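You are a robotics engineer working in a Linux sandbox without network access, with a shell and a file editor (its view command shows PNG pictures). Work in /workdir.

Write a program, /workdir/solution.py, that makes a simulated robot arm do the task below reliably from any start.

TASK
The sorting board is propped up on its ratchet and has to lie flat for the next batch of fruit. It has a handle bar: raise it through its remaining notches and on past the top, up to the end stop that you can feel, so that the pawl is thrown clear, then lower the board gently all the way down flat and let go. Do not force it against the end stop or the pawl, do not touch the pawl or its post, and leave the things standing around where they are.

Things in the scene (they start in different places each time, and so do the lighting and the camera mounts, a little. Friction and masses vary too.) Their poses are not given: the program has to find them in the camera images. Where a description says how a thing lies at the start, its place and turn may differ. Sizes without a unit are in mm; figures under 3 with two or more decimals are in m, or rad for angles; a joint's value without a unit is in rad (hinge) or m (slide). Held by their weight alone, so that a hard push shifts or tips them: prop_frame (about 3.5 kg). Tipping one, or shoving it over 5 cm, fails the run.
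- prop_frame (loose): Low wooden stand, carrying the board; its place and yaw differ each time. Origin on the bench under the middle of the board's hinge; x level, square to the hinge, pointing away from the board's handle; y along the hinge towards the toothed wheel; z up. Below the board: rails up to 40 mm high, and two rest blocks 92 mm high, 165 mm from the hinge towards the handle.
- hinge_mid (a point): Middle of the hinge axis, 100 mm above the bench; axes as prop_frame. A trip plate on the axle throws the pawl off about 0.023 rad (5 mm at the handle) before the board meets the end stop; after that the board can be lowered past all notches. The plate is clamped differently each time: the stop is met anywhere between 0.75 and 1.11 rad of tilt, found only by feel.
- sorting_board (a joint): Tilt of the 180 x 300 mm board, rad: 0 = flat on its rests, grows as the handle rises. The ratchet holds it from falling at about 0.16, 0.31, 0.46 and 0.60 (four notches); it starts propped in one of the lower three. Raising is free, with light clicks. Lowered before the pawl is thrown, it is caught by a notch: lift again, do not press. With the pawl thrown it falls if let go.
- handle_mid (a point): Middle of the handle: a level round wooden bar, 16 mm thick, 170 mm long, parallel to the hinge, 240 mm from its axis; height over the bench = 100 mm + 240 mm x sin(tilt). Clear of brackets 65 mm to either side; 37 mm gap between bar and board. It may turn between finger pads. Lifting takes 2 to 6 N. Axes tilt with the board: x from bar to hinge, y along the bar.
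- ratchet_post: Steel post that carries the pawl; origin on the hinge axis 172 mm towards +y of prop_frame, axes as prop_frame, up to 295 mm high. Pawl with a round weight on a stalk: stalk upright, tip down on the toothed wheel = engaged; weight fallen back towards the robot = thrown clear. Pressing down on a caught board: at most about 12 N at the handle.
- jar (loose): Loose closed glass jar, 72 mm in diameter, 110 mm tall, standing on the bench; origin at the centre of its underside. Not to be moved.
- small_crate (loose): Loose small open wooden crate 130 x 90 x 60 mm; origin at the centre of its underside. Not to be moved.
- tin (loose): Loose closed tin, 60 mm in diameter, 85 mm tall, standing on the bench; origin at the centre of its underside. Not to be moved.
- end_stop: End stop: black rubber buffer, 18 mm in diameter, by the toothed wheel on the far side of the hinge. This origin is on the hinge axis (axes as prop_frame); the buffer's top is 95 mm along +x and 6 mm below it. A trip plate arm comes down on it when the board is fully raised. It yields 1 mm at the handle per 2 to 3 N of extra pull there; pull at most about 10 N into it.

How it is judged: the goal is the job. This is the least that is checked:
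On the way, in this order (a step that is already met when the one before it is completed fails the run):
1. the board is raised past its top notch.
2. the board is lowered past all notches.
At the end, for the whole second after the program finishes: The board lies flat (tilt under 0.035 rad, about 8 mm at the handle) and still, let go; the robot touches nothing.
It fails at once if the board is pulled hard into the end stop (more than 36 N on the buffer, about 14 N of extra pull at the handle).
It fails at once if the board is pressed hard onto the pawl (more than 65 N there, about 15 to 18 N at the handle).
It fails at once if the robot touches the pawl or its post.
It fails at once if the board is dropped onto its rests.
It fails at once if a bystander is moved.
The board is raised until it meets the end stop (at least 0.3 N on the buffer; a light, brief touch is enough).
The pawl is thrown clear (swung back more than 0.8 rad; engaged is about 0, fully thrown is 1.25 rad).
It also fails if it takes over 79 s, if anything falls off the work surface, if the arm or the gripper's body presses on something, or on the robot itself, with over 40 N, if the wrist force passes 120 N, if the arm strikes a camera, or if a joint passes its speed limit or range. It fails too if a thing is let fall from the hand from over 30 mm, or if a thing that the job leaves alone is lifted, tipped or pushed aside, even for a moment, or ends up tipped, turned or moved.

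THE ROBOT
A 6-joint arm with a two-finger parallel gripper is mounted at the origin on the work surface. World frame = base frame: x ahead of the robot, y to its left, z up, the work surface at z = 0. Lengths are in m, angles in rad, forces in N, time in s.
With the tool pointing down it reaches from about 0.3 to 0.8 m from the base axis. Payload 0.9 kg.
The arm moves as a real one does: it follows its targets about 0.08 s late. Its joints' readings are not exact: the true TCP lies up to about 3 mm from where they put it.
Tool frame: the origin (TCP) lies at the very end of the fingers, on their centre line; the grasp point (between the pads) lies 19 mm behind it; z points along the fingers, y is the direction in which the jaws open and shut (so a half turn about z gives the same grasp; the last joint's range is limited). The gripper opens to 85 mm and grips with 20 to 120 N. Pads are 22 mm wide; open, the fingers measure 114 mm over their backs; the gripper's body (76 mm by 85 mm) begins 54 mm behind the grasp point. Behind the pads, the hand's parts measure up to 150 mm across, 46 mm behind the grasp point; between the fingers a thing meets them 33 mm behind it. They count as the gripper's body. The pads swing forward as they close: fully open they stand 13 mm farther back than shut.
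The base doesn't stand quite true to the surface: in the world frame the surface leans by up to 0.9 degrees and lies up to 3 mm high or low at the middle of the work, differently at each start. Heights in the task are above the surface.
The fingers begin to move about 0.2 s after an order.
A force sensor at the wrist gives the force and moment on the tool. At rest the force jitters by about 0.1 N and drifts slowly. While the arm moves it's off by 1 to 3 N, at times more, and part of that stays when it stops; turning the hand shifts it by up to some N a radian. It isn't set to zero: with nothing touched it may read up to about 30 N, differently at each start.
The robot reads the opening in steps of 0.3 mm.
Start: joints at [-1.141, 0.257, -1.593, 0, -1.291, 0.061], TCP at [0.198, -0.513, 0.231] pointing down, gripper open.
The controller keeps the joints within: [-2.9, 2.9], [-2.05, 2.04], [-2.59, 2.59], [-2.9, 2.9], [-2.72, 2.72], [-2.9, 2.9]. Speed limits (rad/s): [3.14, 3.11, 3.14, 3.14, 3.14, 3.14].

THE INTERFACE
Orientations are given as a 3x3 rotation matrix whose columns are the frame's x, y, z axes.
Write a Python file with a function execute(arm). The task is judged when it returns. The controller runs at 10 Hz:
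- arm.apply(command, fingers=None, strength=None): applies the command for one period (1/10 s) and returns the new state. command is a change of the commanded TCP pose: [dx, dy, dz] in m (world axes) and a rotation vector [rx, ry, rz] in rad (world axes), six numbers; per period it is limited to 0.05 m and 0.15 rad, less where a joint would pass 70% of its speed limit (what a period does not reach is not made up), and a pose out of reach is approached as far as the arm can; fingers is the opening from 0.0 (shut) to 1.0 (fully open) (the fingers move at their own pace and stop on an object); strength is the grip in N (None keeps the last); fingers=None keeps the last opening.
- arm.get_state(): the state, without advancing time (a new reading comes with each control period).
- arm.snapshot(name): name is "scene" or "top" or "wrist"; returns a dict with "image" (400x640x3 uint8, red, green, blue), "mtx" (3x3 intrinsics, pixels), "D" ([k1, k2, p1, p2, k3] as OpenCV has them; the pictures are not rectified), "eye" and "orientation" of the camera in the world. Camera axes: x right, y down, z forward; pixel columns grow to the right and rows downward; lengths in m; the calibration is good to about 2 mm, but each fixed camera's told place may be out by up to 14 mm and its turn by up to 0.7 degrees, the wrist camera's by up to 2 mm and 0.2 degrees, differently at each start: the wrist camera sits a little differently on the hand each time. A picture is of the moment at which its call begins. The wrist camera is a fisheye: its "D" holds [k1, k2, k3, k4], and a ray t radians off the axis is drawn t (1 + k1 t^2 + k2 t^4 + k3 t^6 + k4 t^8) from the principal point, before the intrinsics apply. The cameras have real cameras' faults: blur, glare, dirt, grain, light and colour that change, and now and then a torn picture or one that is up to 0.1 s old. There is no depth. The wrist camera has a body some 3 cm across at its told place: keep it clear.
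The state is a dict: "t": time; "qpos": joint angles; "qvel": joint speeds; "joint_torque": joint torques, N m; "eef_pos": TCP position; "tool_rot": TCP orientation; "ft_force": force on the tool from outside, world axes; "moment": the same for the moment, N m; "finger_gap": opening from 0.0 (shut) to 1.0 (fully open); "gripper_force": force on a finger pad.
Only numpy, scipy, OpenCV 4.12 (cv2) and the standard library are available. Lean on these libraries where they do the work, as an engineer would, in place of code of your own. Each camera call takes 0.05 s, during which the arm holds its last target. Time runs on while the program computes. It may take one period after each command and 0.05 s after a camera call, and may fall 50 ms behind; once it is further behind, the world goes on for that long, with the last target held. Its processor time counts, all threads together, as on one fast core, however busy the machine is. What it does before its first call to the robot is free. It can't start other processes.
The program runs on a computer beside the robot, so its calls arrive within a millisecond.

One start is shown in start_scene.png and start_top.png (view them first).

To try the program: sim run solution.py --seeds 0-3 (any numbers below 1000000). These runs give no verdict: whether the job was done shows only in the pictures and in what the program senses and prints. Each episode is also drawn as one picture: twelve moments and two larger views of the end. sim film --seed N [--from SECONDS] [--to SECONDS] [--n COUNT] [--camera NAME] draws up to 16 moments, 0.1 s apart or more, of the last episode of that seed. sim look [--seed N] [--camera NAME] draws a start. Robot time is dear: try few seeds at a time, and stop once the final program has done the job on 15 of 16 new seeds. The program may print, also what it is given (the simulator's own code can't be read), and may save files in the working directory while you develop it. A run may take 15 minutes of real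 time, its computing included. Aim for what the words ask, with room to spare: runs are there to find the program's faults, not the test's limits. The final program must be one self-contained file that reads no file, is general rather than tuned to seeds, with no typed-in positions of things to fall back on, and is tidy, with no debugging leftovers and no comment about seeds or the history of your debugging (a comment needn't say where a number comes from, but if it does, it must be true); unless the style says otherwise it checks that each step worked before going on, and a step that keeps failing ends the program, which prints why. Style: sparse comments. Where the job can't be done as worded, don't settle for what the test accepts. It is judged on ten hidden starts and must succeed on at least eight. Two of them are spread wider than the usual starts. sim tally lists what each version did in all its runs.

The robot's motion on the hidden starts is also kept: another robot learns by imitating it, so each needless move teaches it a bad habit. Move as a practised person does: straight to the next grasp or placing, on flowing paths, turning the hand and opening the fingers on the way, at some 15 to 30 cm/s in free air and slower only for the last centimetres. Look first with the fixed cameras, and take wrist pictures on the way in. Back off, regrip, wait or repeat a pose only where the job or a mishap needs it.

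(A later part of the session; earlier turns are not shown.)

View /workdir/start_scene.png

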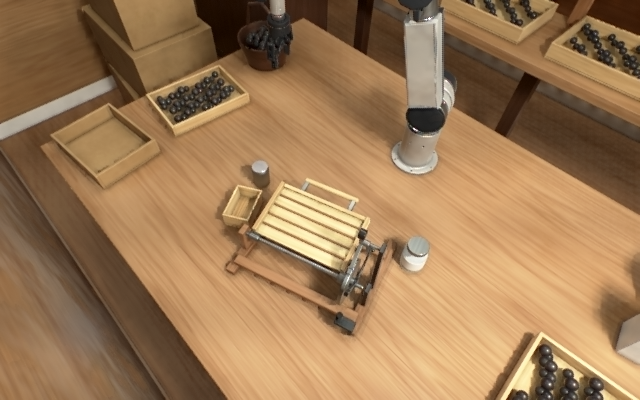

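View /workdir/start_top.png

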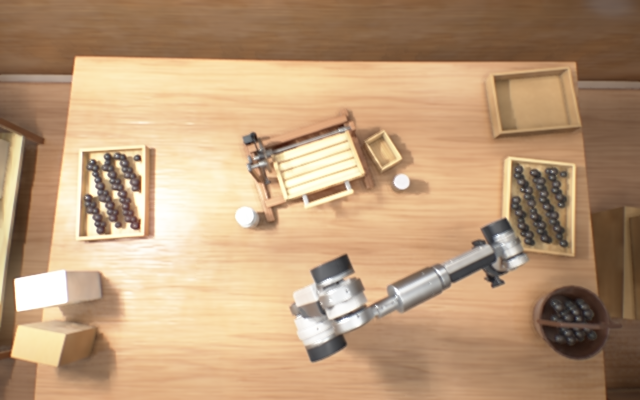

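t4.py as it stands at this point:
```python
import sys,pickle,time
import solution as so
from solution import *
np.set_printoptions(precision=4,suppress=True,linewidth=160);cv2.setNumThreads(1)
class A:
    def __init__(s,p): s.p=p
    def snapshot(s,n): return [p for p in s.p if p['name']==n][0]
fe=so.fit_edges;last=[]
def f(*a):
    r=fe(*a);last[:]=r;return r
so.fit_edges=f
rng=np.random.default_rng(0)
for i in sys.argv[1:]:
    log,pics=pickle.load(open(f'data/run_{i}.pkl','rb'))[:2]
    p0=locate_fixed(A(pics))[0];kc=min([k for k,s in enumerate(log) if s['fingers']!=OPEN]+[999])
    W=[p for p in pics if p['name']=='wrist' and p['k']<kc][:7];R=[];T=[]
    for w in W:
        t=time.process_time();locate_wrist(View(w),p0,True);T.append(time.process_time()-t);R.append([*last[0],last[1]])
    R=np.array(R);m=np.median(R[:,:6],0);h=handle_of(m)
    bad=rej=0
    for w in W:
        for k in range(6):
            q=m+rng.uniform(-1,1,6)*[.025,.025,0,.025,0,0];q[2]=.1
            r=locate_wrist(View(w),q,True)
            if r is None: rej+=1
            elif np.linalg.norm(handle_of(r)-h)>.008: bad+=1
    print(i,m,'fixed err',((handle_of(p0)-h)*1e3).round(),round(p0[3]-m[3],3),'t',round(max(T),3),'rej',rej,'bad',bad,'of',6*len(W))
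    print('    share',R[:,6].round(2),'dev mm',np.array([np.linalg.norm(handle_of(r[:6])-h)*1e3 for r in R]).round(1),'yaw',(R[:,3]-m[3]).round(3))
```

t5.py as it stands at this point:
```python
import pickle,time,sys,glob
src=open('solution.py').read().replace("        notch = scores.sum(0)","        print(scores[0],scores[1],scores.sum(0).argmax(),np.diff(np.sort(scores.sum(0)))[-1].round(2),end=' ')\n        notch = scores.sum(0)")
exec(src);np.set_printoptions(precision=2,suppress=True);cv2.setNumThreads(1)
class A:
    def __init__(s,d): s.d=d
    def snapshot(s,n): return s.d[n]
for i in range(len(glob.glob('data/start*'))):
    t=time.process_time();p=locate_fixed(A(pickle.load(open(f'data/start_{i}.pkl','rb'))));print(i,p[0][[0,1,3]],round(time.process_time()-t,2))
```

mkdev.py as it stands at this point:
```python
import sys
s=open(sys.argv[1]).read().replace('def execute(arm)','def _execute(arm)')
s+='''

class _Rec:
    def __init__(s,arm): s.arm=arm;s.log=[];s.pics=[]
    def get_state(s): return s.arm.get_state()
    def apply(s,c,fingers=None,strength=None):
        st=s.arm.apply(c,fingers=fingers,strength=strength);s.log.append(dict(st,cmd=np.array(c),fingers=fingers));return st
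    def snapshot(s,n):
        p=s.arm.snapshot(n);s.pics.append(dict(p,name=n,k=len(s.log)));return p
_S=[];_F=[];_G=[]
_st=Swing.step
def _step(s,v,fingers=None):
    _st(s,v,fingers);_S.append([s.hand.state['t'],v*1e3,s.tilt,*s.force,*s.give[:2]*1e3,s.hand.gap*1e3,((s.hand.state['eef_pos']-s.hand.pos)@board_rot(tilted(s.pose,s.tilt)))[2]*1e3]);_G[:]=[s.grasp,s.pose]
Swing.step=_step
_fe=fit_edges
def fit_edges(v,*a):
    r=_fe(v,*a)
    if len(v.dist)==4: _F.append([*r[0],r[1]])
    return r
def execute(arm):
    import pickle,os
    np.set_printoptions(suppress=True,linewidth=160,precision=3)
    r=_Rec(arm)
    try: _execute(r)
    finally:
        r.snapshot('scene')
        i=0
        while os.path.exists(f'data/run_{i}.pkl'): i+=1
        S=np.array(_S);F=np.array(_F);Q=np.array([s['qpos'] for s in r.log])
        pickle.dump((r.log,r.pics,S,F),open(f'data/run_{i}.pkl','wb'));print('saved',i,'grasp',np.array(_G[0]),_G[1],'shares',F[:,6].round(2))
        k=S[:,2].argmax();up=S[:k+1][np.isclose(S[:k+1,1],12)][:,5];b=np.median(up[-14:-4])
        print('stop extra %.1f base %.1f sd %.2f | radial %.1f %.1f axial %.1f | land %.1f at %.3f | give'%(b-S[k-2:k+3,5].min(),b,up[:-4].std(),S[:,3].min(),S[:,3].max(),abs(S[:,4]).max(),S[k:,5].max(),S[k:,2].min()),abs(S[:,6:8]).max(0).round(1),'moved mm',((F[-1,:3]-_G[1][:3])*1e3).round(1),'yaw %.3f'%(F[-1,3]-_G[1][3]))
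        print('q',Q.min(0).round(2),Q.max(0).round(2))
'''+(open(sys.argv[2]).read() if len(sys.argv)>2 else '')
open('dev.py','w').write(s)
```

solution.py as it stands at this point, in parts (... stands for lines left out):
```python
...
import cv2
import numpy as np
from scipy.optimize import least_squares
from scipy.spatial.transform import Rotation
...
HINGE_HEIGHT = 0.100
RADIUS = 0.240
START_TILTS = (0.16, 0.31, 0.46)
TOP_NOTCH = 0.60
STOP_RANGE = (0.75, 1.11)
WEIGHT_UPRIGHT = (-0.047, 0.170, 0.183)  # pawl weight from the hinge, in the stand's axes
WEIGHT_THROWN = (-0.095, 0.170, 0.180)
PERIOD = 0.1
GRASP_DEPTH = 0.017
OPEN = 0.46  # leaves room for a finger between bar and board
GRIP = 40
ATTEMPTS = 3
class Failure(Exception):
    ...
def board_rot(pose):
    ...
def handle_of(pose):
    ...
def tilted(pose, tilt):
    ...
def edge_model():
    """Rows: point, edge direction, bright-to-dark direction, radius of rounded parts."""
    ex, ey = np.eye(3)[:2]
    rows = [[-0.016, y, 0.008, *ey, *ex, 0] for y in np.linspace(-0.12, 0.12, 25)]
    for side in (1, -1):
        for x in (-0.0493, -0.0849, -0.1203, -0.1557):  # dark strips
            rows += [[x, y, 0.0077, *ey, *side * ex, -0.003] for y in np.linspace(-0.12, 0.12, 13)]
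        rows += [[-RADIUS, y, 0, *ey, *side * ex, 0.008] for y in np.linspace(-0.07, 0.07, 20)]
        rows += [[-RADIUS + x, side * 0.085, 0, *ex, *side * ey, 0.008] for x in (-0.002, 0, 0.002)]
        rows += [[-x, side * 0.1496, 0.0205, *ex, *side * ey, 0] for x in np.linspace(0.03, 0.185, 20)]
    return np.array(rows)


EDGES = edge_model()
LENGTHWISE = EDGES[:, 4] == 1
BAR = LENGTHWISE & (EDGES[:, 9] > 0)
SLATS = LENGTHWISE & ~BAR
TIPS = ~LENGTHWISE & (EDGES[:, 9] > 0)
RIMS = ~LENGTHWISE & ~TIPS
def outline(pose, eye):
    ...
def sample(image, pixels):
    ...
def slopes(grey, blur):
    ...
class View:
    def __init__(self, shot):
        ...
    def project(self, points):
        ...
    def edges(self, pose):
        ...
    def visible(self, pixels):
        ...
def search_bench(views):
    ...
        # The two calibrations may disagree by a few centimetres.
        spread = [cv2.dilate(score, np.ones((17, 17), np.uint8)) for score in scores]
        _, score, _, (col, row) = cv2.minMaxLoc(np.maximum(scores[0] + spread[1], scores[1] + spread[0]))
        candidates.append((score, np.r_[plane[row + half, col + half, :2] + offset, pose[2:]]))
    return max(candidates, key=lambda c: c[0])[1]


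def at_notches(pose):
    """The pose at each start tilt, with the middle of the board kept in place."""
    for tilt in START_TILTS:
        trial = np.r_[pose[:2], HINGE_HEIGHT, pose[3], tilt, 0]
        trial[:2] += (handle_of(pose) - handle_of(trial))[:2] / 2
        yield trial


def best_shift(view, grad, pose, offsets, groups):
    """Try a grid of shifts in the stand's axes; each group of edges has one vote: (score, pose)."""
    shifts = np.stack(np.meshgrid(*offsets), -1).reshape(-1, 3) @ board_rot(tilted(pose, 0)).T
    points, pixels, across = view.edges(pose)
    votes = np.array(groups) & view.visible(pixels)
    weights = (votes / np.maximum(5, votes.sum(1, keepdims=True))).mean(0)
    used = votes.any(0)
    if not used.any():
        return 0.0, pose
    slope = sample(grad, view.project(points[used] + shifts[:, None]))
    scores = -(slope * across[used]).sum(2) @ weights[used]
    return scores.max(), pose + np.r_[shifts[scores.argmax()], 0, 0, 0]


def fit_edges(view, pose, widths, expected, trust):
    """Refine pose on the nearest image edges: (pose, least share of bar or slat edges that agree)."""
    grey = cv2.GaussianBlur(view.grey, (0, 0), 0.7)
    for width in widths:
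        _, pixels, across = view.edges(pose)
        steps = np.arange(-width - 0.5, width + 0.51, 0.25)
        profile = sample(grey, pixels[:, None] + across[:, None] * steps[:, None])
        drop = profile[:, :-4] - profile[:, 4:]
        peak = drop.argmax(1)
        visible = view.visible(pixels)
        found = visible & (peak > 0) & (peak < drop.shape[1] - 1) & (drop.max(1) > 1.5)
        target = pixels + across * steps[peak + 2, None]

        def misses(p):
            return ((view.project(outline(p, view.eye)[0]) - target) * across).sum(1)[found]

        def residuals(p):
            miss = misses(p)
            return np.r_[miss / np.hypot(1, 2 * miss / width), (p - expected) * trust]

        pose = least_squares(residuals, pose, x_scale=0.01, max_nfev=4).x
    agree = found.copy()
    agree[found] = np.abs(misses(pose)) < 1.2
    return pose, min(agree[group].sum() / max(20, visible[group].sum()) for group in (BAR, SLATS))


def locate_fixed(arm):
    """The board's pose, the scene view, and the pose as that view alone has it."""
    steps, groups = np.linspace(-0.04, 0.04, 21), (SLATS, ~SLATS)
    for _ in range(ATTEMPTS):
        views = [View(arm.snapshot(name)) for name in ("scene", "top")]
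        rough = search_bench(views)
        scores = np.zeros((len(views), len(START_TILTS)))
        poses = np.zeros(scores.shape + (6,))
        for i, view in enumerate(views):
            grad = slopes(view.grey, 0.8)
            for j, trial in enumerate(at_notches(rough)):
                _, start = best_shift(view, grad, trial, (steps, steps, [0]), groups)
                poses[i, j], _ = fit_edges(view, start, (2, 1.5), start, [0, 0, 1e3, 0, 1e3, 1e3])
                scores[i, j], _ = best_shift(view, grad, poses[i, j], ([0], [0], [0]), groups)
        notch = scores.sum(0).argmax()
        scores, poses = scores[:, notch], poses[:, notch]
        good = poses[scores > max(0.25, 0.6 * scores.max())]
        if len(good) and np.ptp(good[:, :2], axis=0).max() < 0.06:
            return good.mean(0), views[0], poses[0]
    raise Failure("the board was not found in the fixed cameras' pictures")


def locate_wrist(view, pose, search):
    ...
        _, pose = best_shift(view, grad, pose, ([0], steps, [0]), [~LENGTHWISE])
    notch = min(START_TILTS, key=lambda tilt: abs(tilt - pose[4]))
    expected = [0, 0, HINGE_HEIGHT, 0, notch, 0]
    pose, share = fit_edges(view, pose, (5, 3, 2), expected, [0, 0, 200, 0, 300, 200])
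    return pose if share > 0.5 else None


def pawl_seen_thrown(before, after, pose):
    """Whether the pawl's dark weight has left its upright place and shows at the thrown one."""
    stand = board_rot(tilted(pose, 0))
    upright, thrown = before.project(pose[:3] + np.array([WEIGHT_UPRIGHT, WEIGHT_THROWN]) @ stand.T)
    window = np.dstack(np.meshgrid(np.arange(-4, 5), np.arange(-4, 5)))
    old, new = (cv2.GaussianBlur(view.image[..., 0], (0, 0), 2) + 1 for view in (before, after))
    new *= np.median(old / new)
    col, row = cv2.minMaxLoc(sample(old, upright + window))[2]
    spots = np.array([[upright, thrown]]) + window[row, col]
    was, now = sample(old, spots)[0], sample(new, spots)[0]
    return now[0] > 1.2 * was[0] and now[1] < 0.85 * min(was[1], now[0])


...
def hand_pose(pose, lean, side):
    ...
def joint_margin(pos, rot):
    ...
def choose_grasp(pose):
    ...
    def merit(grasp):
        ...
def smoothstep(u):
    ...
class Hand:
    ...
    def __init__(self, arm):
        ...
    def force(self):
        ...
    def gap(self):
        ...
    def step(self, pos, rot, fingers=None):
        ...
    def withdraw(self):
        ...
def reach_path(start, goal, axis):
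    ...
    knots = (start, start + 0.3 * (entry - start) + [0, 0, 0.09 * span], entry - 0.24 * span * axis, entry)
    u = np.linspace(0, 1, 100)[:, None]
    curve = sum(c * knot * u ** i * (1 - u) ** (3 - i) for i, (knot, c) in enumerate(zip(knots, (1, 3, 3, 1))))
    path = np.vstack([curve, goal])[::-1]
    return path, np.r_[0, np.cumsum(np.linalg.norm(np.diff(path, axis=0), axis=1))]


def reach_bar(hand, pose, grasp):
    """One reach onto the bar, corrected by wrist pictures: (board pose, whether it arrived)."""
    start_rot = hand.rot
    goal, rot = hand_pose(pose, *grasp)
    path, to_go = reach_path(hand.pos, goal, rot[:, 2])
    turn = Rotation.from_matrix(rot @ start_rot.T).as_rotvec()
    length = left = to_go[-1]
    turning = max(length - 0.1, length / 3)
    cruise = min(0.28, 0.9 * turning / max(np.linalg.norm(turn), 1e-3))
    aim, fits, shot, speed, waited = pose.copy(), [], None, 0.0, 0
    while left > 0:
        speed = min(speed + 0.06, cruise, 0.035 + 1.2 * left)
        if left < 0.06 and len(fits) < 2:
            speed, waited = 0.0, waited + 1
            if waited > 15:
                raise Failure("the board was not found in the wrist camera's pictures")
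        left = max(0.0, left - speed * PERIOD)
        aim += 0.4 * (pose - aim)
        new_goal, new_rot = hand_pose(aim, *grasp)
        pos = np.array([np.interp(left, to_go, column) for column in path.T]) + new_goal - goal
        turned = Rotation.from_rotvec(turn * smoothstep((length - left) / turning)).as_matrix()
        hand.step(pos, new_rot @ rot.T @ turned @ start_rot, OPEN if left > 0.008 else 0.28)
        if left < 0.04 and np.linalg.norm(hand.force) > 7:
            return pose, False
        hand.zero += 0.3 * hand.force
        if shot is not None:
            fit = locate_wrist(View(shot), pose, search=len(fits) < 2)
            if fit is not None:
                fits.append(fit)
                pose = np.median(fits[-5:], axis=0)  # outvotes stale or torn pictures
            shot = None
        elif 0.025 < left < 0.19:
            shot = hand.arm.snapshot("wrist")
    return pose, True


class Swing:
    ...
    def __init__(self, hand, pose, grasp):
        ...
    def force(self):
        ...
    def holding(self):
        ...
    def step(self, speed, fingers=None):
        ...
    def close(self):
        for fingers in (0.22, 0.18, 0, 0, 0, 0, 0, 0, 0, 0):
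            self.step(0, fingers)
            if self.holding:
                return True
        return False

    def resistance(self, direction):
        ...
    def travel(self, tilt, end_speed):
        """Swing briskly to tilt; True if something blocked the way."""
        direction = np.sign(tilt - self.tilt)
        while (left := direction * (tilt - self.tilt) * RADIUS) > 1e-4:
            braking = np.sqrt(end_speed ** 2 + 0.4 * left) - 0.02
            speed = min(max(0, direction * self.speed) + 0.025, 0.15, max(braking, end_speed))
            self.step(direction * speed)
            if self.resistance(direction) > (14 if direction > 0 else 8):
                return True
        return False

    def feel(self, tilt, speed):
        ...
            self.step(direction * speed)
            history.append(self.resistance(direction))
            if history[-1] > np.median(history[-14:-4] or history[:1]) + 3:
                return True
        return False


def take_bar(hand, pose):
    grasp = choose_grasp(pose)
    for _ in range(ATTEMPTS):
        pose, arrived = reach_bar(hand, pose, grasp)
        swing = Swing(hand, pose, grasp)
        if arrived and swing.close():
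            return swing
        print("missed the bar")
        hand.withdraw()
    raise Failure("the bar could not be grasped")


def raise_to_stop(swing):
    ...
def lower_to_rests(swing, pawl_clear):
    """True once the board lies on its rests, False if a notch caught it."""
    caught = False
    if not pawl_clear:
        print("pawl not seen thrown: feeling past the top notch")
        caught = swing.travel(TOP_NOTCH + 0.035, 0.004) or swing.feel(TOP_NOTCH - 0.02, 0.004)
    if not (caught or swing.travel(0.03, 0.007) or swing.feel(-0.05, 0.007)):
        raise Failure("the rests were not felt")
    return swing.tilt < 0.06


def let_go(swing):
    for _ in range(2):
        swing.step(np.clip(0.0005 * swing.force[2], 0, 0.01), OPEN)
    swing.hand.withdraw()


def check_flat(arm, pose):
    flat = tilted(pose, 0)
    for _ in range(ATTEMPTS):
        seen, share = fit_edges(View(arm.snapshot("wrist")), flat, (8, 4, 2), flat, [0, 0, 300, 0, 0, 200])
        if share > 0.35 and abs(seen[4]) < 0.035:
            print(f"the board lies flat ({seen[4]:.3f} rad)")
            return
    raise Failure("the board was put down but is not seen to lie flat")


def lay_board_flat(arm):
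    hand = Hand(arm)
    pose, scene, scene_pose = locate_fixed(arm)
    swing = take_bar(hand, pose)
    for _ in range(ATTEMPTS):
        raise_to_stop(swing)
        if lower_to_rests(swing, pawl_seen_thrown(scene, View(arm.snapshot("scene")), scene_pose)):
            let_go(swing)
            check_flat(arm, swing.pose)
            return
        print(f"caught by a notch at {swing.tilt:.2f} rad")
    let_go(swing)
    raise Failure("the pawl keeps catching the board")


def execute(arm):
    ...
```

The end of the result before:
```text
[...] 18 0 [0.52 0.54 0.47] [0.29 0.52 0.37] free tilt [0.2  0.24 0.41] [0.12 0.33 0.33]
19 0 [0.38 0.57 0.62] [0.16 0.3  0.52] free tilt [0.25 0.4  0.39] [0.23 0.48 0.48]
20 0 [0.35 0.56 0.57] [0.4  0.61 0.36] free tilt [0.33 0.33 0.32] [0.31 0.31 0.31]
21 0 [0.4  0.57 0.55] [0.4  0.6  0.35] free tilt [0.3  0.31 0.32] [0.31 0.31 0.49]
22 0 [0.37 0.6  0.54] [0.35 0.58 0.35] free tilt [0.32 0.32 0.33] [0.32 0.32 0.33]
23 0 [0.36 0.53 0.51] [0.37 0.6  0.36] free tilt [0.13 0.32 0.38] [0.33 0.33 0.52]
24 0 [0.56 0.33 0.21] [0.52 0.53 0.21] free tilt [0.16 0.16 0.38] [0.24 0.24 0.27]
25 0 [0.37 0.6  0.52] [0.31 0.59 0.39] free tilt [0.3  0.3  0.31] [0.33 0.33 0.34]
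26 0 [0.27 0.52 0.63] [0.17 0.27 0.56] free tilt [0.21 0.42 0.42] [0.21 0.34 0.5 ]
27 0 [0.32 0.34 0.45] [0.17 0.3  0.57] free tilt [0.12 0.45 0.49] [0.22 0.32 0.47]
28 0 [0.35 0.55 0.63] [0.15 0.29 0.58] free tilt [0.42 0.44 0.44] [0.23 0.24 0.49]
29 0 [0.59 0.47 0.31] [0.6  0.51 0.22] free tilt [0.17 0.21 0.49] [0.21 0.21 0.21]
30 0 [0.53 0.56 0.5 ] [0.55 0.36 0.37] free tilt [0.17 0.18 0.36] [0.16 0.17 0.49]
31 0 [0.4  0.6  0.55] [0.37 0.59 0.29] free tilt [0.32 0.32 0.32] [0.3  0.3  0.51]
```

```bash
cd /workdir; python3 - <<'E'
s=open('solution.py').read()
def rep(a,b):
    global s
    assert s.count(a)==1,a
    s=s.replace(a,b)
def between(a,b,new):
    global s
    i=s.index(a);j=s.index(b,i);s=s[:i]+new+s[j:]
between('def at_notches','def best_shift','')
rep('''def fit_edges(''','''def edge_score(view, grad, pose, groups):
    return best_shift(view, grad, pose, ([0], [0], [0]), groups)[0]


def fit_edges(''')
rep("(pose, least share of bar or slat edges that agree)","(pose, whether bar and slats both agree with it)")
rep("    return pose, min(agree[group].sum() / max(20, visible[group].sum()) for group in (BAR, SLATS))",
"    return pose, all(agree[group].sum() > 0.3 * max(30, visible[group].sum()) for group in (BAR, SLATS))")
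between('def locate_fixed','def pawl_seen','''class Guess:
    """Where the board is if it stands in one particular notch, and the evidence for that."""

    def __init__(self, notch, views, grads, rough):
        self.notch, self.fits = notch, []
        trial = tilted(rough, notch)
        trial[:2] += (handle_of(rough) - handle_of(trial))[:2] / 2
        steps = np.linspace(-0.04, 0.04, 27)
        poses, scores = [], []
        for view, grad in zip(views, grads):
            _, start = best_shift(view, grad, trial, (steps, steps, [0]), (SLATS, LENGTHWISE, ~SLATS))
            poses.append(fit_edges(view, start, (2, 1.5), start, [0, 0, 1e3, 0, 1e3, 1e3])[0])
            scores.append(edge_score(view, grad, poses[-1], (SLATS, SLATS | RIMS, SLATS | BAR | TIPS)))
        self.scene_pose = poses[0]
        self.evidence = sum(scores)
        self.pose = poses[np.argmax(scores)]
        if min(scores) > 0.6 * max(scores) and np.linalg.norm((poses[0] - poses[1])[:2]) < 0.06:
            self.pose = np.mean(poses, axis=0)

    def update(self, view, grad):
        """Take in a wrist picture."""
        pose = self.pose
        if len(self.fits) < 2:
            steps, heights = np.linspace(-0.036, 0.036, 49), np.linspace(-0.009, 0.009, 7)
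            _, pose = best_shift(view, grad, pose, ([0], steps, [0]), [~LENGTHWISE])
            _, pose = best_shift(view, grad, pose, (steps, [0], heights), (BAR, SLATS))
            _, pose = best_shift(view, grad, pose, ([0], steps, [0]), [~LENGTHWISE])
        expected = [0, 0, HINGE_HEIGHT, 0, self.notch, 0]
        pose, good = fit_edges(view, pose, (5, 3, 2), expected, [0, 0, 200, 0, 500, 200])
        self.evidence += edge_score(view, grad, pose, (BAR, SLATS, RIMS, TIPS))
        if good and abs(pose[2] - HINGE_HEIGHT) < 0.02:
            self.fits.append(pose)
            self.pose = np.median(self.fits[-3:], axis=0)  # outvotes a stale or torn picture


class Board:
    """The estimate of the propped board: found by the fixed cameras, refined from the wrist."""

    def __init__(self, arm):
        for _ in range(ATTEMPTS):
            views = [View(arm.snapshot(name)) for name in ("scene", "top")]
            grads = [slopes(view.grey, 0.7) for view in views]
            rough = search_bench(views)
            self.scene = views[0]
            self.rank([Guess(notch, views, grads, rough) for notch in START_TILTS])
            if self.best.evidence > 0.55:
                return
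        raise Failure("the board was not found in the fixed cameras' pictures")

    def rank(self, guesses):
        self.best = max(guesses, key=lambda guess: guess.evidence)
        self.guesses = [guess for guess in guesses if guess.evidence > self.best.evidence - 0.25]

    def update(self, view):
        grad = slopes(view.grey, 1.3)
        for guess in self.guesses:
            guess.update(view, grad)
        self.rank(self.guesses)


''')
between('def reach_bar','    start_rot =','''def reach_bar(hand, board, grasp):
    """One reach onto the bar, corrected by wrist pictures on the way; False if it bumped."""
    aim = board.best.pose.copy()
''')
rep("goal, rot = hand_pose(pose, *grasp)\n    path","goal, rot = hand_pose(aim, *grasp)\n    path")
rep("aim, fits, shot, speed, waited = pose.copy(), [], None, 0.0, 0","shot, speed, waited = None, 0.0, 0")
rep("left < 0.06 and len(fits) < 2","left < 0.06 and len(board.best.fits) < 2")
rep("(pose - aim)","(board.best.pose - aim)")
rep("            return pose, False","            return False")
between("            fit = locate_wrist","            shot = None","            board.update(View(shot))\n")
rep("    return pose, True","    return True")
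rep("0.025 < left < 0.19","0.018 < left < 0.17")
between("def take_bar","        if arrived",'''def take_bar(hand, board):
    grasp = choose_grasp(board.best.pose)
    for _ in range(ATTEMPTS):
        arrived = reach_bar(hand, board, grasp)
        swing = Swing(hand, board.best.pose, grasp)
''')
rep('''        hand.withdraw()
    raise''','''        hand.withdraw()
        board.best.fits.clear()
    raise''')
rep('''    pose, scene, scene_pose = locate_fixed(arm)
    swing = take_bar(hand, pose)''','''    board = Board(arm)
    swing = take_bar(hand, board)''')
rep('''        if lower_to_rests(swing, pawl_seen_thrown(scene, View(arm.snapshot("scene")), scene_pose)):''','''        thrown = pawl_seen_thrown(board.scene, View(arm.snapshot("scene")), board.best.scene_pose)
        if lower_to_rests(swing, thrown):''')
rep("seen, share = fit","seen, good = fit");rep("share > 0.35 and","good and");rep("[0, 0, 300, 0, 0, 200]","[0, 0, 1e3, 0, 0, 500]")
rep("swing.travel(0.03, 0.007) or swing.feel(-0.05, 0.007)","swing.travel(0.026, 0.005) or swing.feel(-0.05, 0.005)")
rep("+ 0.025, 0.15,","+ 0.02, 0.14,")
open('solution.py','w').write(s)
E
cat > t4.py <<'E'
import sys,pickle,time,copy
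import solution as so
from solution import *
np.set_printoptions(precision=3,suppress=True,linewidth=160);cv2.setNumThreads(1)
class A:
    def __init__(s,p): s.p=p
    def snapshot(s,n): return [p for p in s.p if p['name']==n][0]
def rank(self,g): self.guesses=g;self.best=max(g,key=lambda g:g.evidence)
Board.rank=rank
for i in sys.argv[1:]:
    log,pics=pickle.load(open(f'data/run_{i}.pkl','rb'))[:2]
    b=Board(A(pics));kc=min([k for k,s in enumerate(log) if s['fingers']!=OPEN]+[999]);h0=handle_of(b.best.pose)
    W=[p for p in pics if p['name']=='wrist' and p['k']<kc][:7];E=[[g.evidence for g in b.guesses]];T=[]
    for w in W:
        t=time.process_time();b.update(View(w));T.append(time.process_time()-t);E.append([g.evidence for g in b.guesses])
    h=handle_of(b.best.pose);E=np.array(E)
    print(i,b.best.pose,'fixed',E[0],'err',((h0-h)*1e3).round(),'t',round(max(T),3),'fits',[len(g.fits) for g in b.guesses],'of',len(W))
    D=np.diff(E,axis=0);k=E[-1].argmax();print('    margin',D[:,k]-np.delete(D,k,1).max(1),'dev',np.array([np.linalg.norm(handle_of(r)-h)*1e3 for r in b.best.fits]).round(1))
E
OMP_NUM_THREADS=1 python3 t4.py 0 1 2 3 4 5
cat > t5.py <<'E'
import pickle,time,sys,glob
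from solution import *
np.set_printoptions(precision=2,suppress=True);cv2.setNumThreads(1)
class A:
    def __init__(s,d): s.d=d
    def snapshot(s,n): return s.d[n]
for i in range(len(glob.glob('data/start*'))):
    t=time.process_time();b=Board(A(pickle.load(open(f'data/start_{i}.pkl','rb'))));print(i,b.best.pose[[0,1,3,4]],[(g.notch,round(float(g.evidence),2)) for g in b.guesses],np.array(choose_grasp(b.best.pose)),round(time.process_time()-t,2))
E
OMP_NUM_THREADS=1 python3 t5.py
```

```text
0 [ 0.661 -0.025  0.093  0.097  0.31   0.004] fixed [0.891 1.158 0.825] err [ 3. 12.  7.] t 0.097 fits [6, 6, 2] of 6
    margin [0.214 0.222 0.172 0.2   0.211 0.216] dev [2.7 0.7 0.5 0.3 0.3 0. ]
1 [ 0.663 -0.026  0.092  0.095  0.31   0.004] fixed [0.891 1.158 0.825] err [ 2. 12.  8.] t 0.092 fits [5, 7, 1] of 7
    margin [0.209 0.216 0.213 0.135 0.165 0.184 0.159] dev [2.3 1.4 2.5 1.3 2.1 0.  1.7]
2 [ 0.636 -0.093  0.094 -0.32   0.46  -0.002] fixed [0.368 0.696 1.037] err [ 7. -5.  6.] t 0.093 fits [5, 7, 7] of 7
    margin [ 0.142 -0.042 -0.066 -0.039 -0.039 -0.034 -0.026] dev [7.3 1.7 1.4 0.9 0.6 0.1 0. ]
3 [ 0.658  0.041  0.09   0.62   0.312 -0.002] fixed [0.442 1.067 0.756] err [ 1. 10.  9.] t 0.086 fits [3, 7, 5] of 7
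    margin [0.217 0.178 0.223 0.262 0.249 0.239 0.268] dev [9.  3.6 1.8 0.4 0.2 0.6 1.3]
4 [ 0.707  0.023  0.097  0.054  0.46  -0.001] fixed [0.402 0.622 0.836] err [ 4. -0.  3.] t 0.077 fits [3, 6, 6] of 6
    margin [0.002 0.155 0.166 0.129 0.204 0.237] dev [2.3 2.2 2.9 1.7 0.  0.7]
5 [ 0.608 -0.025  0.097 -0.589  0.161  0.002] fixed [1.132 1.025 0.799] err [-6.  4.  3.] t 0.095 fits [5, 4, 5] of 5
    margin [-0.093  0.067  0.153  0.223  0.283] dev [1.7 1.1 0.2 0.  0.1]
0 [ 0.67 -0.04  0.06  0.46] [(0.46, 1.13)] [ 1.3 -1. ] 0.86
1 [ 0.69 -0.04  0.17  0.16] [(0.16, 1.12)] [ 1.2 -1. ] 0.84
2 [ 0.66 -0.01  0.11  0.31] [(0.31, 1.16)] [ 1.3 -1. ] 0.8
3 [ 0.71 -0.11  0.16  0.16] [(0.16, 1.13)] [ 1.1 -1. ] 0.84
4 [ 0.62 -0.02 -0.21  0.31] [(0.31, 1.1), (0.46, 1.02)] [ 1.35 -1.  ] 0.87
5 [0.65 0.16 0.36 0.16] [(0.16, 1.14)] [ 1.3 -1. ] 0.86
6 [0.71 0.03 0.07 0.46] [(0.31, 0.62), (0.46, 0.84)] [ 1.15 -1.  ] 0.88
7 [ 0.6  -0.02 -0.57  0.16] [(0.16, 1.13), (0.31, 1.03)] [ 1.5 -1. ] 0.83
8 [ 0.64 -0.1  -0.31  0.46] [(0.46, 1.04)] [ 1.35 -1.  ] 0.86
9 [0.66 0.05 0.63 0.31] [(0.31, 1.07)] [ 1.2 -1. ] 0.84
10 [ 0.65  0.03 -0.19  0.31] [(0.31, 1.16), (0.46, 1.02)] [ 1.3 -1. ] 0.83
11 [ 0.67 -0.06 -0.22  0.16] [(0.16, 1.05), (0.31, 0.87)] [ 1.3 -1. ] 0.84
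12 [0.63 0.16 0.11 0.31] [(0.31, 1.09)] [ 1.35 -1.  ] 0.82
13 [0.68 0.16 0.38 0.16] [(0.16, 1.14)] [ 1.2 -1. ] 0.82
14 [0.7  0.08 0.37 0.31] [(0.31, 1.09)] [ 1.15 -1.  ] 0.84
15 [ 0.67  0.15 -0.08  0.31] [(0.31, 1.1)] [ 1.2 -1. ] 0.85
16 [0.71 0.07 0.34 0.16] [(0.16, 1.14)] [ 1.15 -1.  ] 0.86
17 [ 0.62  0.15 -0.04  0.16] [(0.16, 1.13)] [ 1.3 -1. ] 0.81
18 [ 0.67 -0.13 -0.31  0.31] [(0.31, 0.97), (0.46, 0.77)] [ 1.25 -1.  ] 0.72
19 [ 0.67  0.05 -0.1   0.46] [(0.46, 1.06)] [ 1.25 -1.  ] 0.82
20 [ 0.71  0.04 -0.19  0.31] [(0.31, 1.17), (0.46, 0.94)] [ 1.1 -1. ] 0.84
21 [ 0.63 -0.09 -0.34  0.31] [(0.31, 1.16), (0.46, 0.92)] [ 1.35 -1.  ] 0.87
22 [0.68 0.   0.1  0.31] [(0.31, 1.16)] [ 1.25 -1.  ] 0.85
23 [ 0.69 -0.02  0.07  0.31] [(0.31, 1.13), (0.46, 0.88)] [ 1.25 -1.  ] 0.89
24 [ 0.64 -0.19 -0.08  0.16] [(0.16, 0.99), (0.31, 0.84)] [ 1.3 -1. ] 0.88
25 [ 0.66 -0.13 -0.    0.31] [(0.31, 1.14)] [ 1.3 -1. ] 0.84
26 [0.63 0.07 0.45 0.46] [(0.46, 1.14)] [ 1.35 -1.  ] 0.87
27 [0.68 0.04 0.1  0.46] [(0.46, 1.02)] [ 1.25 -1.  ] 0.84
28 [ 0.63 -0.12 -0.18  0.46] [(0.46, 1.15)] [ 1.35 -1.  ] 0.86
29 [ 0.7  -0.01  0.01  0.16] [(0.16, 1.17), (0.31, 0.95)] [ 1.2 -1. ] 0.86
30 [ 0.61  0.   -0.5   0.16] [(0.16, 1.09), (0.31, 0.99)] [ 1.5 -1. ] 0.86
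31 [ 0.68 -0.22 -0.24  0.31] [(0.31, 1.14)] [ 1.15 -1.  ] 0.86
```

```bash
cd /workdir; sed -i "s/    r=_fe(v,\*a)/    r=_fe(v,*a);r=(r[0],bool(r[1]))/; s/'shares',F\[:,6\].round(2))/'fits',F[:,[4,6]].round(2).tolist())/" mkdev.py; python3 mkdev.py solution.py; sim run dev.py --seeds 8,9,4,31
```

```text
seed 8: ran (17.36 s, 0.61 s of it while the program computed)
  peaks (forces smoothed over 0.04 s; joint_speed as a share of its limit): {'wrist_N': 10.89, 'joint_speed': 0.35}
  printed:
    end stop felt at 0.96 rad
    the board lies flat (0.014 rad)
    saved 8 grasp [ 1.35 -1.  ] [ 0.636 -0.093  0.094 -0.321  0.46  -0.001] fits [[0.46, 1.0], [0.46, 1.0], [0.46, 1.0], [0.46, 1.0], [0.46, 1.0], [0.46, 1.0], [0.01, 1.0]]
    stop extra 3.4 base -2.2 sd 0.26 | radial -9.6 5.0 axial 5.3 | land 4.9 at 0.005 | give [2.9 1.4] moved mm [1.4 0.  0.2] yaw 0.002
    q [-1.14 -0.2  -2.3  -0.15 -2.11  0.06] [ 0.12  0.65 -1.11  0.16 -0.66  2.1 ]
seed 9: ran (14.37 s, 0.62 s of it while the program computed)
  peaks (forces smoothed over 0.04 s; joint_speed as a share of its limit): {'wrist_N': 12.99, 'joint_speed': 0.25}
  printed:
    end stop felt at 0.81 rad
    the board lies flat (-0.007 rad)
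    saved 6 grasp [ 1.2 -1. ] [0.663 0.042 0.085 0.623 0.31  0.002] fits [[0.31, 1.0], [0.31, 1.0], [0.31, 0.0], [0.31, 1.0], [0.31, 1.0], [0.31, 1.0], [-0.01, 1.0]]
    stop extra 4.4 base -3.4 sd 0.27 | radial -9.5 9.1 axial 4.6 | land 6.5 at 0.002 | give [5.7 1.4] moved mm [0.7 2.4 3.4] yaw 0.009
    q [-1.14 -0.05 -2.09 -0.22 -1.68  0.06] [ 0.08  0.45 -1.39  0.47 -0.7   1.04]
seed 4: ran (15.06 s, 0.61 s of it while the program computed)
  peaks (forces smoothed over 0.04 s; joint_speed as a share of its limit): {'wrist_N': 11.16, 'joint_speed': 0.34}
  printed:
    end stop felt at 0.83 rad
    the board lies flat (0.010 rad)
    saved 7 grasp [ 1.35 -1.  ] [ 0.636 -0.024  0.093 -0.219  0.311 -0.001] fits [[0.31, 1.0], [0.46, 1.0], [0.31, 1.0], [0.46, 0.0], [0.31, 1.0], [0.46, 1.0], [0.31, 1.0], [0.46, 0.0], [0.31, 1.0], [0.46, 0.0], [0.31, 1.0], [0.46, 0.0], [0.01, 1.0]]
    stop extra 3.6 base -2.4 sd 0.22 | radial -10.1 5.9 axial 5.4 | land 7.8 at 0.005 | give [4.8 1.5] moved mm [2.1 1.1 1. ] yaw 0.007
    q [-1.14 -0.22 -2.31 -0.15 -1.92  0.06] [ 0.24  0.49 -1.33  0.14 -0.66  2.12]
seed 31: ran (20.46 s, 0.61 s of it while the program computed)
  peaks (forces smoothed over 0.04 s; joint_speed as a share of its limit): {'wrist_N': 11.76, 'joint_speed': 0.36}
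  printed:
    end stop felt at 1.09 rad
    the board lies flat (0.003 rad)
    saved 9 grasp [ 1.15 -1.  ] [ 0.665 -0.225  0.096 -0.264  0.31   0.002] fits [[0.31, 1.0], [0.31, 1.0], [0.31, 1.0], [0.31, 1.0], [0.31, 1.0], [0.31, 1.0], [0.0, 1.0]]
    stop extra 4.4 base -1.4 sd 0.27 | radial -11.0 8.7 axial 7.2 | land 10.4 at -0.001 | give [4.1 1.5] moved mm [ 0.4 -0.3 -0.6] yaw -0.002
    q [-1.14 -0.23 -2.32 -0.01 -2.25  0.06] [-0.28  0.86 -0.72  0.04 -0.4   1.55]
seed 4 drawn, picture: /workdir/pics/film_43_4.png
seed 8 drawn, picture: /workdir/pics/film_43_8.png
seed 9 drawn, picture: /workdir/pics/film_43_9.png
seed 31 drawn, picture: /workdir/pics/film_43_31.png
4 run
```

```bash
cd /workdir; cat > t7.py <<'E'
import sys,pickle
from solution import *
np.set_printoptions(precision=4,suppress=True,linewidth=160)
for i in sys.argv[1:]:
    log,pics,S,F=pickle.load(open(f'data/run_{i}.pkl','rb'))
    G=F[:-1];G=G[(abs(G[:,4]-S[0,2])<.05)&(G[:,6]>0)];pose=np.median(G[-3:,:6],0)
    T={round(s['t'],3):s for s in log};B=board_rot(tilted(pose,0))
    P=np.array([(lambda s:s['eef_pos']-.017*s['tool_rot'][:,2])(T[round(t,3)]) for t in S[:,0]]);Q=(P-pose[:3])@B
    k=np.arange(len(S))>2
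    r=least_squares(lambda x:(np.hypot(Q[:,0]-x[0],Q[:,2]-x[1])-.24-x[2]-x[3]*S[:,3]/1e3)[k]*1e3,[0,0,0,0])
    print(i,'hz',G[:,2],'centre dx dz dr, mm/N',r.x*[1e3,1e3,1e3,1],'rms %.2f'%r.fun.std(),'z land',(P[-2,2]).round(4))
E
python3 t7.py 4 5 6 7 8 9
```

View /workdir/pics/film_43_9.png

```text
4 hz [0.0968 0.098  0.0977 0.0989 0.0979 0.0989] centre dx dz dr, mm/N [ 0.5177 -1.0478  0.4646  0.0011] rms 0.15 z land 0.1003
5 hz [0.0983 0.0979 0.0976 0.0972 0.0971] centre dx dz dr, mm/N [-0.2362  2.6753 -0.2061  0.0099] rms 0.01 z land 0.1001
6 hz [0.0844 0.0874 0.0848 0.0853 0.086 ] centre dx dz dr, mm/N [ 1.639   7.0635  0.8214 -0.0048] rms 0.07 z land 0.0875
7 hz [0.0915 0.0916 0.0924 0.0927 0.0935 0.0942] centre dx dz dr, mm/N [0.574  5.447  0.026  0.0019] rms 0.04 z land 0.096
8 hz [0.0933 0.0929 0.0936 0.0931 0.0939 0.0953] centre dx dz dr, mm/N [ 0.2306  3.0887 -0.6353  0.0072] rms 0.03 z land 0.0962
9 hz [0.0954 0.0962 0.0957 0.0959 0.0959 0.0959] centre dx dz dr, mm/N [ 1.2734  4.0094 -0.1142  0.0052] rms 0.15 z land 0.0975
```

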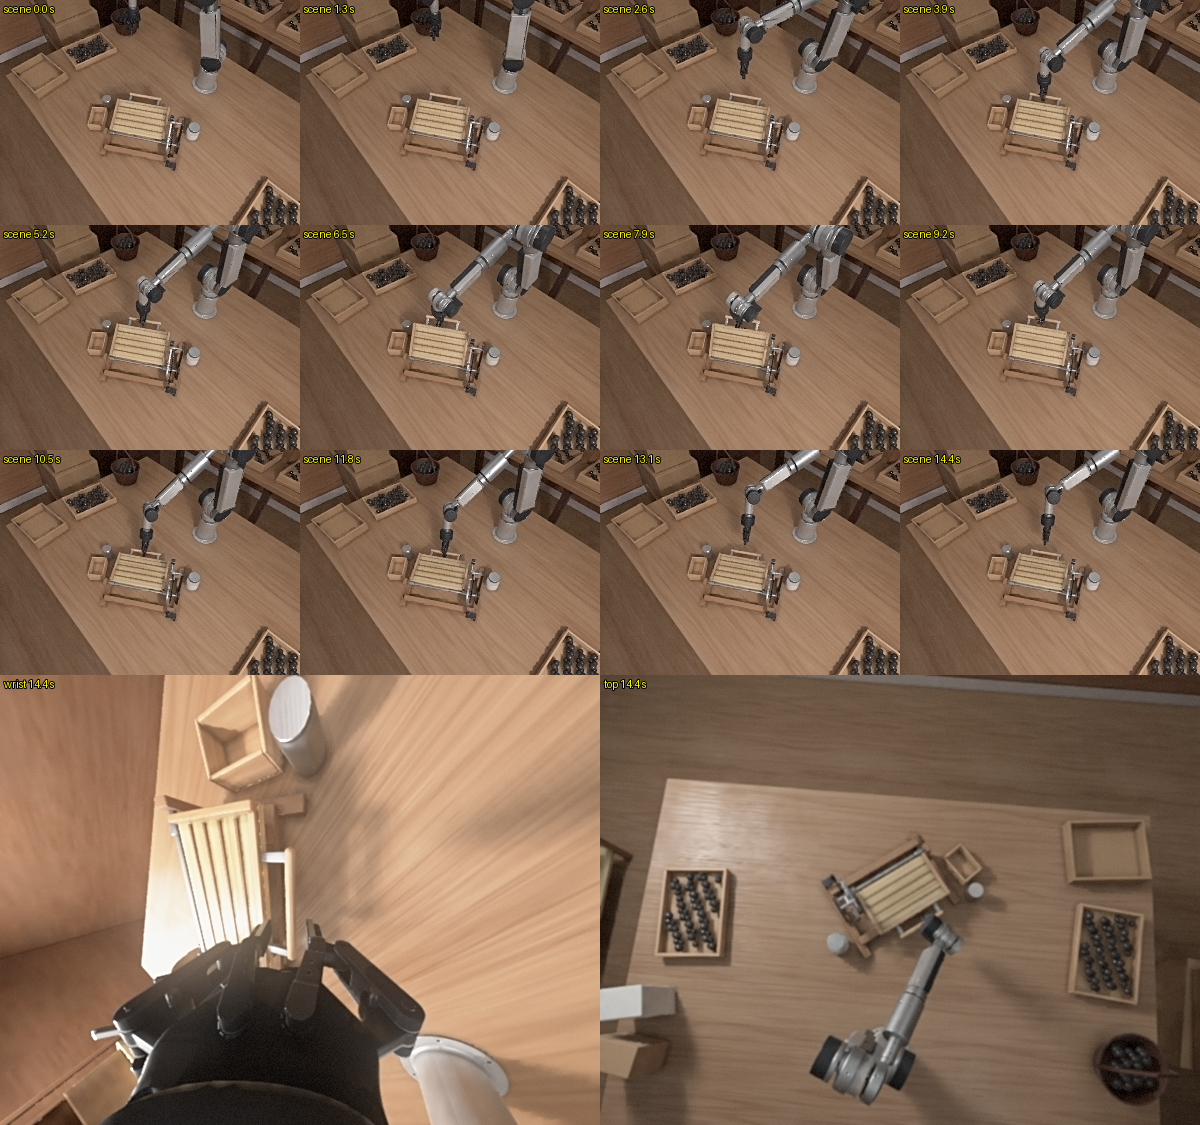

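```bash
cd /workdir; cat > t8.py <<'E'
import sys,pickle
src=open('solution.py').read()
import numpy as np
np.set_printoptions(precision=1,suppress=True,linewidth=160)
truth={4:.0975,5:.0999,6:.0924,7:.0989,8:.097,9:.0999,0:.097}
D={i:pickle.load(open(f'data/run_{i}.pkl','rb'))[:2] for i in truth}
for rb,tz,tip in ((.008,200,.085),(.0072,200,.085),(.0072,200,.084),(.008,1500,.085),(.0072,1500,.084),(.0072,3000,.084)):
    g={};exec(src.replace("*side * ex, 0.008]",f"*side * ex, {rb}]").replace("[0, 0, 200, 0, 500",f"[0, 0, {tz}, 0, 500").replace("side * 0.085",f"side * {tip}"),g)
    E=[];Lt=[]
    for i,(log,pics) in D.items():
        class A:
            def snapshot(s,n): return [p for p in pics if p['name']==n][0]
        b=g['Board'](A());kc=min(k for k,s in enumerate(log) if s['fingers']!=.46)
        W=[p for p in pics if p['name']=='wrist' and p['k']<kc][:6]
        for w in W: b.update(g['View'](w))
        E.append((b.best.pose[2]-truth[i])*1e3);s=log[kc+4]
        Lt.append((g['handle_of'](b.best.pose)-s['eef_pos'])@s['tool_rot'][:,1]*1e3)
    print(rb,tz,tip,'dz',np.array(E),'lateral',np.array(Lt))
E
OMP_NUM_THREADS=1 python3 t8.py; python3 -c "
import pickle,numpy as np
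for i in (4,5,6,7,8,9): print(i,pickle.load(open(f'data/run_{i}.pkl','rb'))[2][3:6,3:6].round(1).tolist())"
```

```text
0.008 200 0.085 dz [-0.2 -2.7 -7.1 -5.4 -3.1 -4.  -4. ] lateral [-0.4 -0.  -0.5  0.1  0.   0.1  0. ]
0.0072 200 0.085 dz [ 0.9 -1.7 -6.2 -3.3 -2.3 -3.4 -3.8] lateral [0.4 0.9 0.4 1.4 0.8 0.4 0.1]
0.0072 200 0.084 dz [ 0.7 -1.7 -2.6 -3.5 -2.1 -3.4 -3.8] lateral [0.4 0.9 3.1 1.3 0.7 0.4 0.2]
0.008 1500 0.085 dz [ 1.9 -1.1  7.5  0.1  1.9 -1.9 -0. ] lateral [ 0.2  0.6 -4.1  3.8  1.7  1.   1.9]
0.0072 1500 0.084 dz [ 1.9 -1.   7.5 -0.4  1.2 -2.2 -0.4] lateral [ 0.8  1.  -4.   3.1  1.2  0.8  0.9]
0.0072 3000 0.084 dz [ 2.4 -0.4  7.5  0.7  2.7 -0.6  2.9] lateral [ 1.   1.1 -4.   3.4  1.9  1.2 -3.9]
4 [[-0.0, -0.3, 0.7], [1.6, -0.1, 0.9], [9.3, -0.2, -0.5]]
5 [[-1.0, -2.4, 1.4], [-1.2, -2.5, 1.4], [4.0, -1.1, -0.4]]
6 [[-6.3, -1.5, 0.9], [-4.8, -3.9, 0.5], [1.4, -4.6, -3.0]]
7 [[-3.7, -0.4, 1.9], [-4.8, -0.1, 1.9], [-3.5, 0.0, 0.8]]
8 [[-4.5, -0.8, 0.8], [-5.8, -0.8, 1.1], [-0.6, 0.3, 0.1]]
9 [[2.0, -0.2, 0.7], [3.2, -0.1, 0.8], [8.7, 0.0, -0.4]]
```

```bash
cd /workdir; python3 - <<'E'
s=open('solution.py').read()
a="        rows += [[-RADIUS, y, 0, *ey, *side * ex, 0.008] for y"
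assert a in s
s=s.replace(a,"        # Shading makes the bar look a little thinner than it is.\n        rows += [[-RADIUS, y, 0, *ey, *side * ex, 0.0073] for y").replace("[0, 0, 200, 0, 500","[0, 0, 300, 0, 500")
open('solution.py','w').write(s)
E
cat > pa.py <<'E'
_cg=choose_grasp
def choose_grasp(p): return (1.2,1)
E
cat > pb.py <<'E'
_rs=raise_to_stop;_n=[]
def raise_to_stop(s):
    if _n: return _rs(s)
    _n.append(1);s.travel(.705,.012);s.step(.012);s.step(-.015)
E
cat > pc.py <<'E'
_hp=hand_pose;_rb=reach_bar;_n=[]
def reach_bar(h,b,g):
    global hand_pose
    if _n: return _rb(h,b,g)
    _n.append(1)
    def hand_pose(*a):
        p,r=_hp(*a);return p+.021*r[:,1],r
    try: return _rb(h,b,g)
    finally: hand_pose=_hp
E
python3 mkdev.py solution.py pa.py; sim run dev.py --seeds 30; python3 mkdev.py solution.py pb.py; sim run dev.py --seeds 16;python3 mkdev.py solution.py pc.py; sim run dev.py --seeds 18; python3 -c "
import pickle,numpy as np
np.set_printoptions(precision=3,suppress=True,linewidth=160)
print(pickle.load(open(f'data/run_11.pkl','rb'))[2][18:70])"
```

```text
seed 30: ran (19.34 s, 0.69 s of it while the program computed)
  peaks (forces smoothed over 0.04 s; joint_speed as a share of its limit): {'wrist_N': 14.18, 'joint_speed': 0.3}
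  printed:
    end stop felt at 0.99 rad
    the board lies flat (-0.002 rad)
    saved 10 grasp [1.2 1. ] [ 0.636 -0.127  0.095 -0.186  0.46  -0.002] fits [[0.46, 1.0], [0.46, 1.0], [0.46, 1.0], [0.46, 1.0], [0.46, 1.0], [0.46, 1.0], [-0.0, 1.0]]
    stop extra 3.5 base -2.7 sd 0.18 | radial -9.1 6.4 axial 6.9 | land 12.2 at -0.002 | give [3.9 1.4] moved mm [ 2.7 -0.3  0.4] yaw -0.003
    q [-1.14 -0.36 -2.42 -0.07 -2.04 -1.59] [-0.09  0.6  -1.14  0.03 -0.46  0.07]
seed 30 drawn, picture: /workdir/pics/film_44_30.png
1 run
seed 16: ran (22.75 s, 0.65 s of it while the program computed)
  peaks (forces smoothed over 0.04 s; joint_speed as a share of its limit): {'wrist_N': 17.2, 'joint_speed': 0.36}
  printed:
    pawl not seen thrown: feeling past the top notch
    caught by a notch at 0.60 rad
    end stop felt at 0.81 rad
    pawl not seen thrown: feeling past the top notch
    the board lies flat (0.004 rad)
    saved 11 grasp [ 1.25 -1.  ] [ 0.673 -0.139  0.098 -0.325  0.31  -0.004] fits [[0.31, 1.0], [0.46, 1.0], [0.31, 1.0], [0.31, 1.0], [0.31, 1.0], [0.31, 1.0], [0.31, 1.0], [0.0, 1.0]]
    stop extra 4.5 base -2.8 sd 0.16 | radial -9.3 8.6 axial 5.1 | land 14.6 at 0.003 | give [3.1 1.2] moved mm [ 2.2 -1.2  0. ] yaw 0.003
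    q [-1.14 -0.19 -2.28 -0.2  -1.86  0.06] [ 0.02  0.53 -1.24  0.08 -0.54  2.05]
seed 16 drawn, picture: /workdir/pics/film_45_16.png
1 run
seed 18: ran (18.59 s, 0.59 s of it while the program computed)
  peaks (forces smoothed over 0.04 s; joint_speed as a share of its limit): {'wrist_N': 23.08, 'joint_speed': 0.3}
  printed:
    missed the bar
    end stop felt at 0.89 rad
    the board lies flat (-0.014 rad)
    saved 12 grasp [ 1.25 -1.  ] [ 0.668  0.032  0.099 -0.114  0.459 -0.002] fits [[0.46, 1.0], [0.46, 1.0], [0.46, 1.0], [0.46, 1.0], [0.46, 1.0], [0.46, 1.0], [0.46, 1.0], [0.46, 1.0], [0.46, 1.0], [0.46, 1.0], [0.46, 1.0], [-0.01, 1.0]]
    stop extra 5.0 base -2.2 sd 0.24 | radial -10.1 6.7 axial 5.3 | land 14.6 at 0.001 | give [3.4 1.2] moved mm [ 3.4 -0.9 -0.4] yaw -0.001
    q [-1.14 -0.23 -2.32 -0.25 -1.97  0.06] [ 0.33  0.57 -1.17  0.12 -0.55  2.18]
seed 18 drawn, picture: /workdir/pics/film_46_18.png
1 run
[[  6.25   12.      0.702  -3.916  -0.106  -2.649  -1.435  -0.339  14.548  -1.265]
 [  6.35   12.      0.707  -2.503   1.213  -2.778  -1.591  -0.34   14.548  -0.702]
 [  6.45   12.      0.712  -1.294   2.086  -2.723  -1.691  -0.322  14.548  -0.355]
 [  6.55  -15.      0.706  -3.005   3.182  -2.448  -1.743  -0.291  14.548   1.602]
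 [  6.7   -35.      0.691  -8.051   3.039  -0.814  -1.863  -0.243  14.548   2.563]
 [  6.8   -53.52    0.669  -6.743   3.482  -0.543  -2.185  -0.198  14.548   3.656]
 [  6.9   -37.135   0.653  -2.046   3.864  -1.135  -2.455  -0.145  14.548   3.079]
 [  7.    -22.179   0.644   0.512   4.767  -1.15   -2.537  -0.087  14.548   2.434]
 [  7.1    -9.864   0.64    3.376   4.198  -1.725  -2.516  -0.016  14.548   1.566]
 [  7.2    -4.      0.638   5.261   3.283  -1.661  -2.381   0.047  14.548   1.135]
 [  7.3    -4.      0.637   6.05    2.79   -1.423  -2.171   0.096  14.548   1.029]
 [  7.4    -4.      0.635   6.893   2.09   -1.485  -1.929   0.138  14.548   0.987]
 [  7.5    -4.      0.633   6.633   1.92   -1.593  -1.653   0.17   14.548   0.976]
 [  7.6    -4.      0.632   6.317   1.197  -1.272  -1.388   0.198  14.548   0.921]
 [  7.7    -4.      0.63    6.353   0.713  -1.381  -1.135   0.216  14.548   0.903]
 [  7.8    -4.      0.628   5.235   0.119  -1.456  -0.881   0.227  14.548   0.857]
 [  7.9    -4.      0.627   4.277  -0.195  -1.251  -0.672   0.229  14.548   0.768]
 [  8.     -4.      0.625   2.889  -0.743  -1.155  -0.501   0.226  14.548   0.739]
 [  8.1    -4.      0.623   1.678  -1.126  -1.415  -0.385   0.215  14.548   0.666]
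 [  8.2    -4.      0.622   0.066  -1.667  -1.218  -0.318   0.198  14.548   0.633]
 [  8.3    -4.      0.62   -1.236  -1.93   -1.219  -0.315   0.173  14.548   0.604]
 [  8.4    -4.      0.618  -2.413  -2.275  -1.335  -0.365   0.144  14.548   0.626]
 [  8.5    -4.      0.617  -2.916  -2.486  -1.782  -0.461   0.11   14.548   0.615]
 [  8.6    -4.      0.615  -3.426  -2.768  -1.559  -0.578   0.072  14.548   0.623]
 [  8.7    -4.      0.613  -3.449  -3.052  -1.728  -0.715   0.031  14.548   0.655]
 [  8.8    -4.      0.612  -3.167  -3.067  -1.495  -0.853  -0.015  14.548   0.712]
 [  8.9    -4.      0.61   -2.682  -3.434  -1.426  -0.98   -0.061  14.548   0.767]
 [  9.     -4.      0.608  -2.222  -3.062  -1.466  -1.087  -0.112  14.548   0.825]
 [  9.1    -4.      0.607  -1.797  -3.052  -1.116  -1.176  -0.158  14.548   0.912]
 [  9.2    -4.      0.605  -1.175  -3.182  -0.711  -1.248  -0.204  14.548   1.002]
 [  9.3    -4.      0.603  -0.775  -2.861   0.162  -1.295  -0.252  14.548   1.149]
 [  9.4    -4.      0.602  -0.224  -2.794   0.663  -1.326  -0.295  14.548   1.236]
 [  9.5    -4.      0.6     0.075  -2.588   1.399  -1.335  -0.337  14.548   1.35 ]
 [  9.6    -4.      0.598   0.413  -2.304   2.351  -1.332  -0.375  14.548   1.41 ]
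 [  9.7    20.      0.607   3.341  -2.418   0.432  -1.315  -0.41   14.548  -0.581]
 [  9.8    40.      0.623   8.551  -1.229  -3.189  -1.182  -0.446  14.548  -1.897]
 [  9.9    60.      0.648   6.721  -2.848  -2.756  -0.839  -0.465  14.548  -3.331]
 [ 10.     54.717   0.671   2.532  -2.448  -3.22   -0.571  -0.507  14.548  -3.62 ]
 [ 10.1    38.258   0.687  -0.263  -2.345  -2.83   -0.469  -0.544  14.548  -3.081]
 [ 10.2    23.17    0.697  -3.296  -1.271  -2.908  -0.48   -0.579  14.548  -1.85 ]
 [ 10.3    12.      0.702  -5.089  -0.09   -2.688  -0.612  -0.598  14.548  -0.902]
 [ 10.4    12.      0.707  -3.366   0.623  -3.178  -0.815  -0.6    14.548  -0.719]
 [ 10.5    12.      0.712  -3.868   1.478  -2.75   -0.95   -0.59   14.548  -0.465]
 [ 10.6    12.      0.717  -4.626   2.138  -2.617  -1.105  -0.568  14.548  -0.42 ]
 [ 10.7    12.      0.722  -3.769   2.174  -2.607  -1.29   -0.536  14.548  -0.411]
 [ 10.8    12.      0.727  -3.381   2.342  -2.752  -1.44   -0.504  14.548  -0.386]
 [ 10.9    12.      0.732  -3.938   3.23   -2.627  -1.576  -0.468  14.548  -0.327]
 [ 11.     12.      0.737  -3.041   3.314  -3.006  -1.733  -0.42   14.548  -0.349]
 [ 11.1    12.      0.742  -2.1     3.251  -2.963  -1.855  -0.37   14.548  -0.295]
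 [ 11.2    12.      0.747  -1.915   4.224  -2.773  -1.939  -0.321  14.548  -0.255]
 [ 11.3    12.      0.752  -1.392   3.888  -2.747  -2.015  -0.258  14.548  -0.261]
 [ 11.4    12.      0.757  -1.123   4.574  -2.833  -2.071  -0.2    14.548  -0.236]]
```

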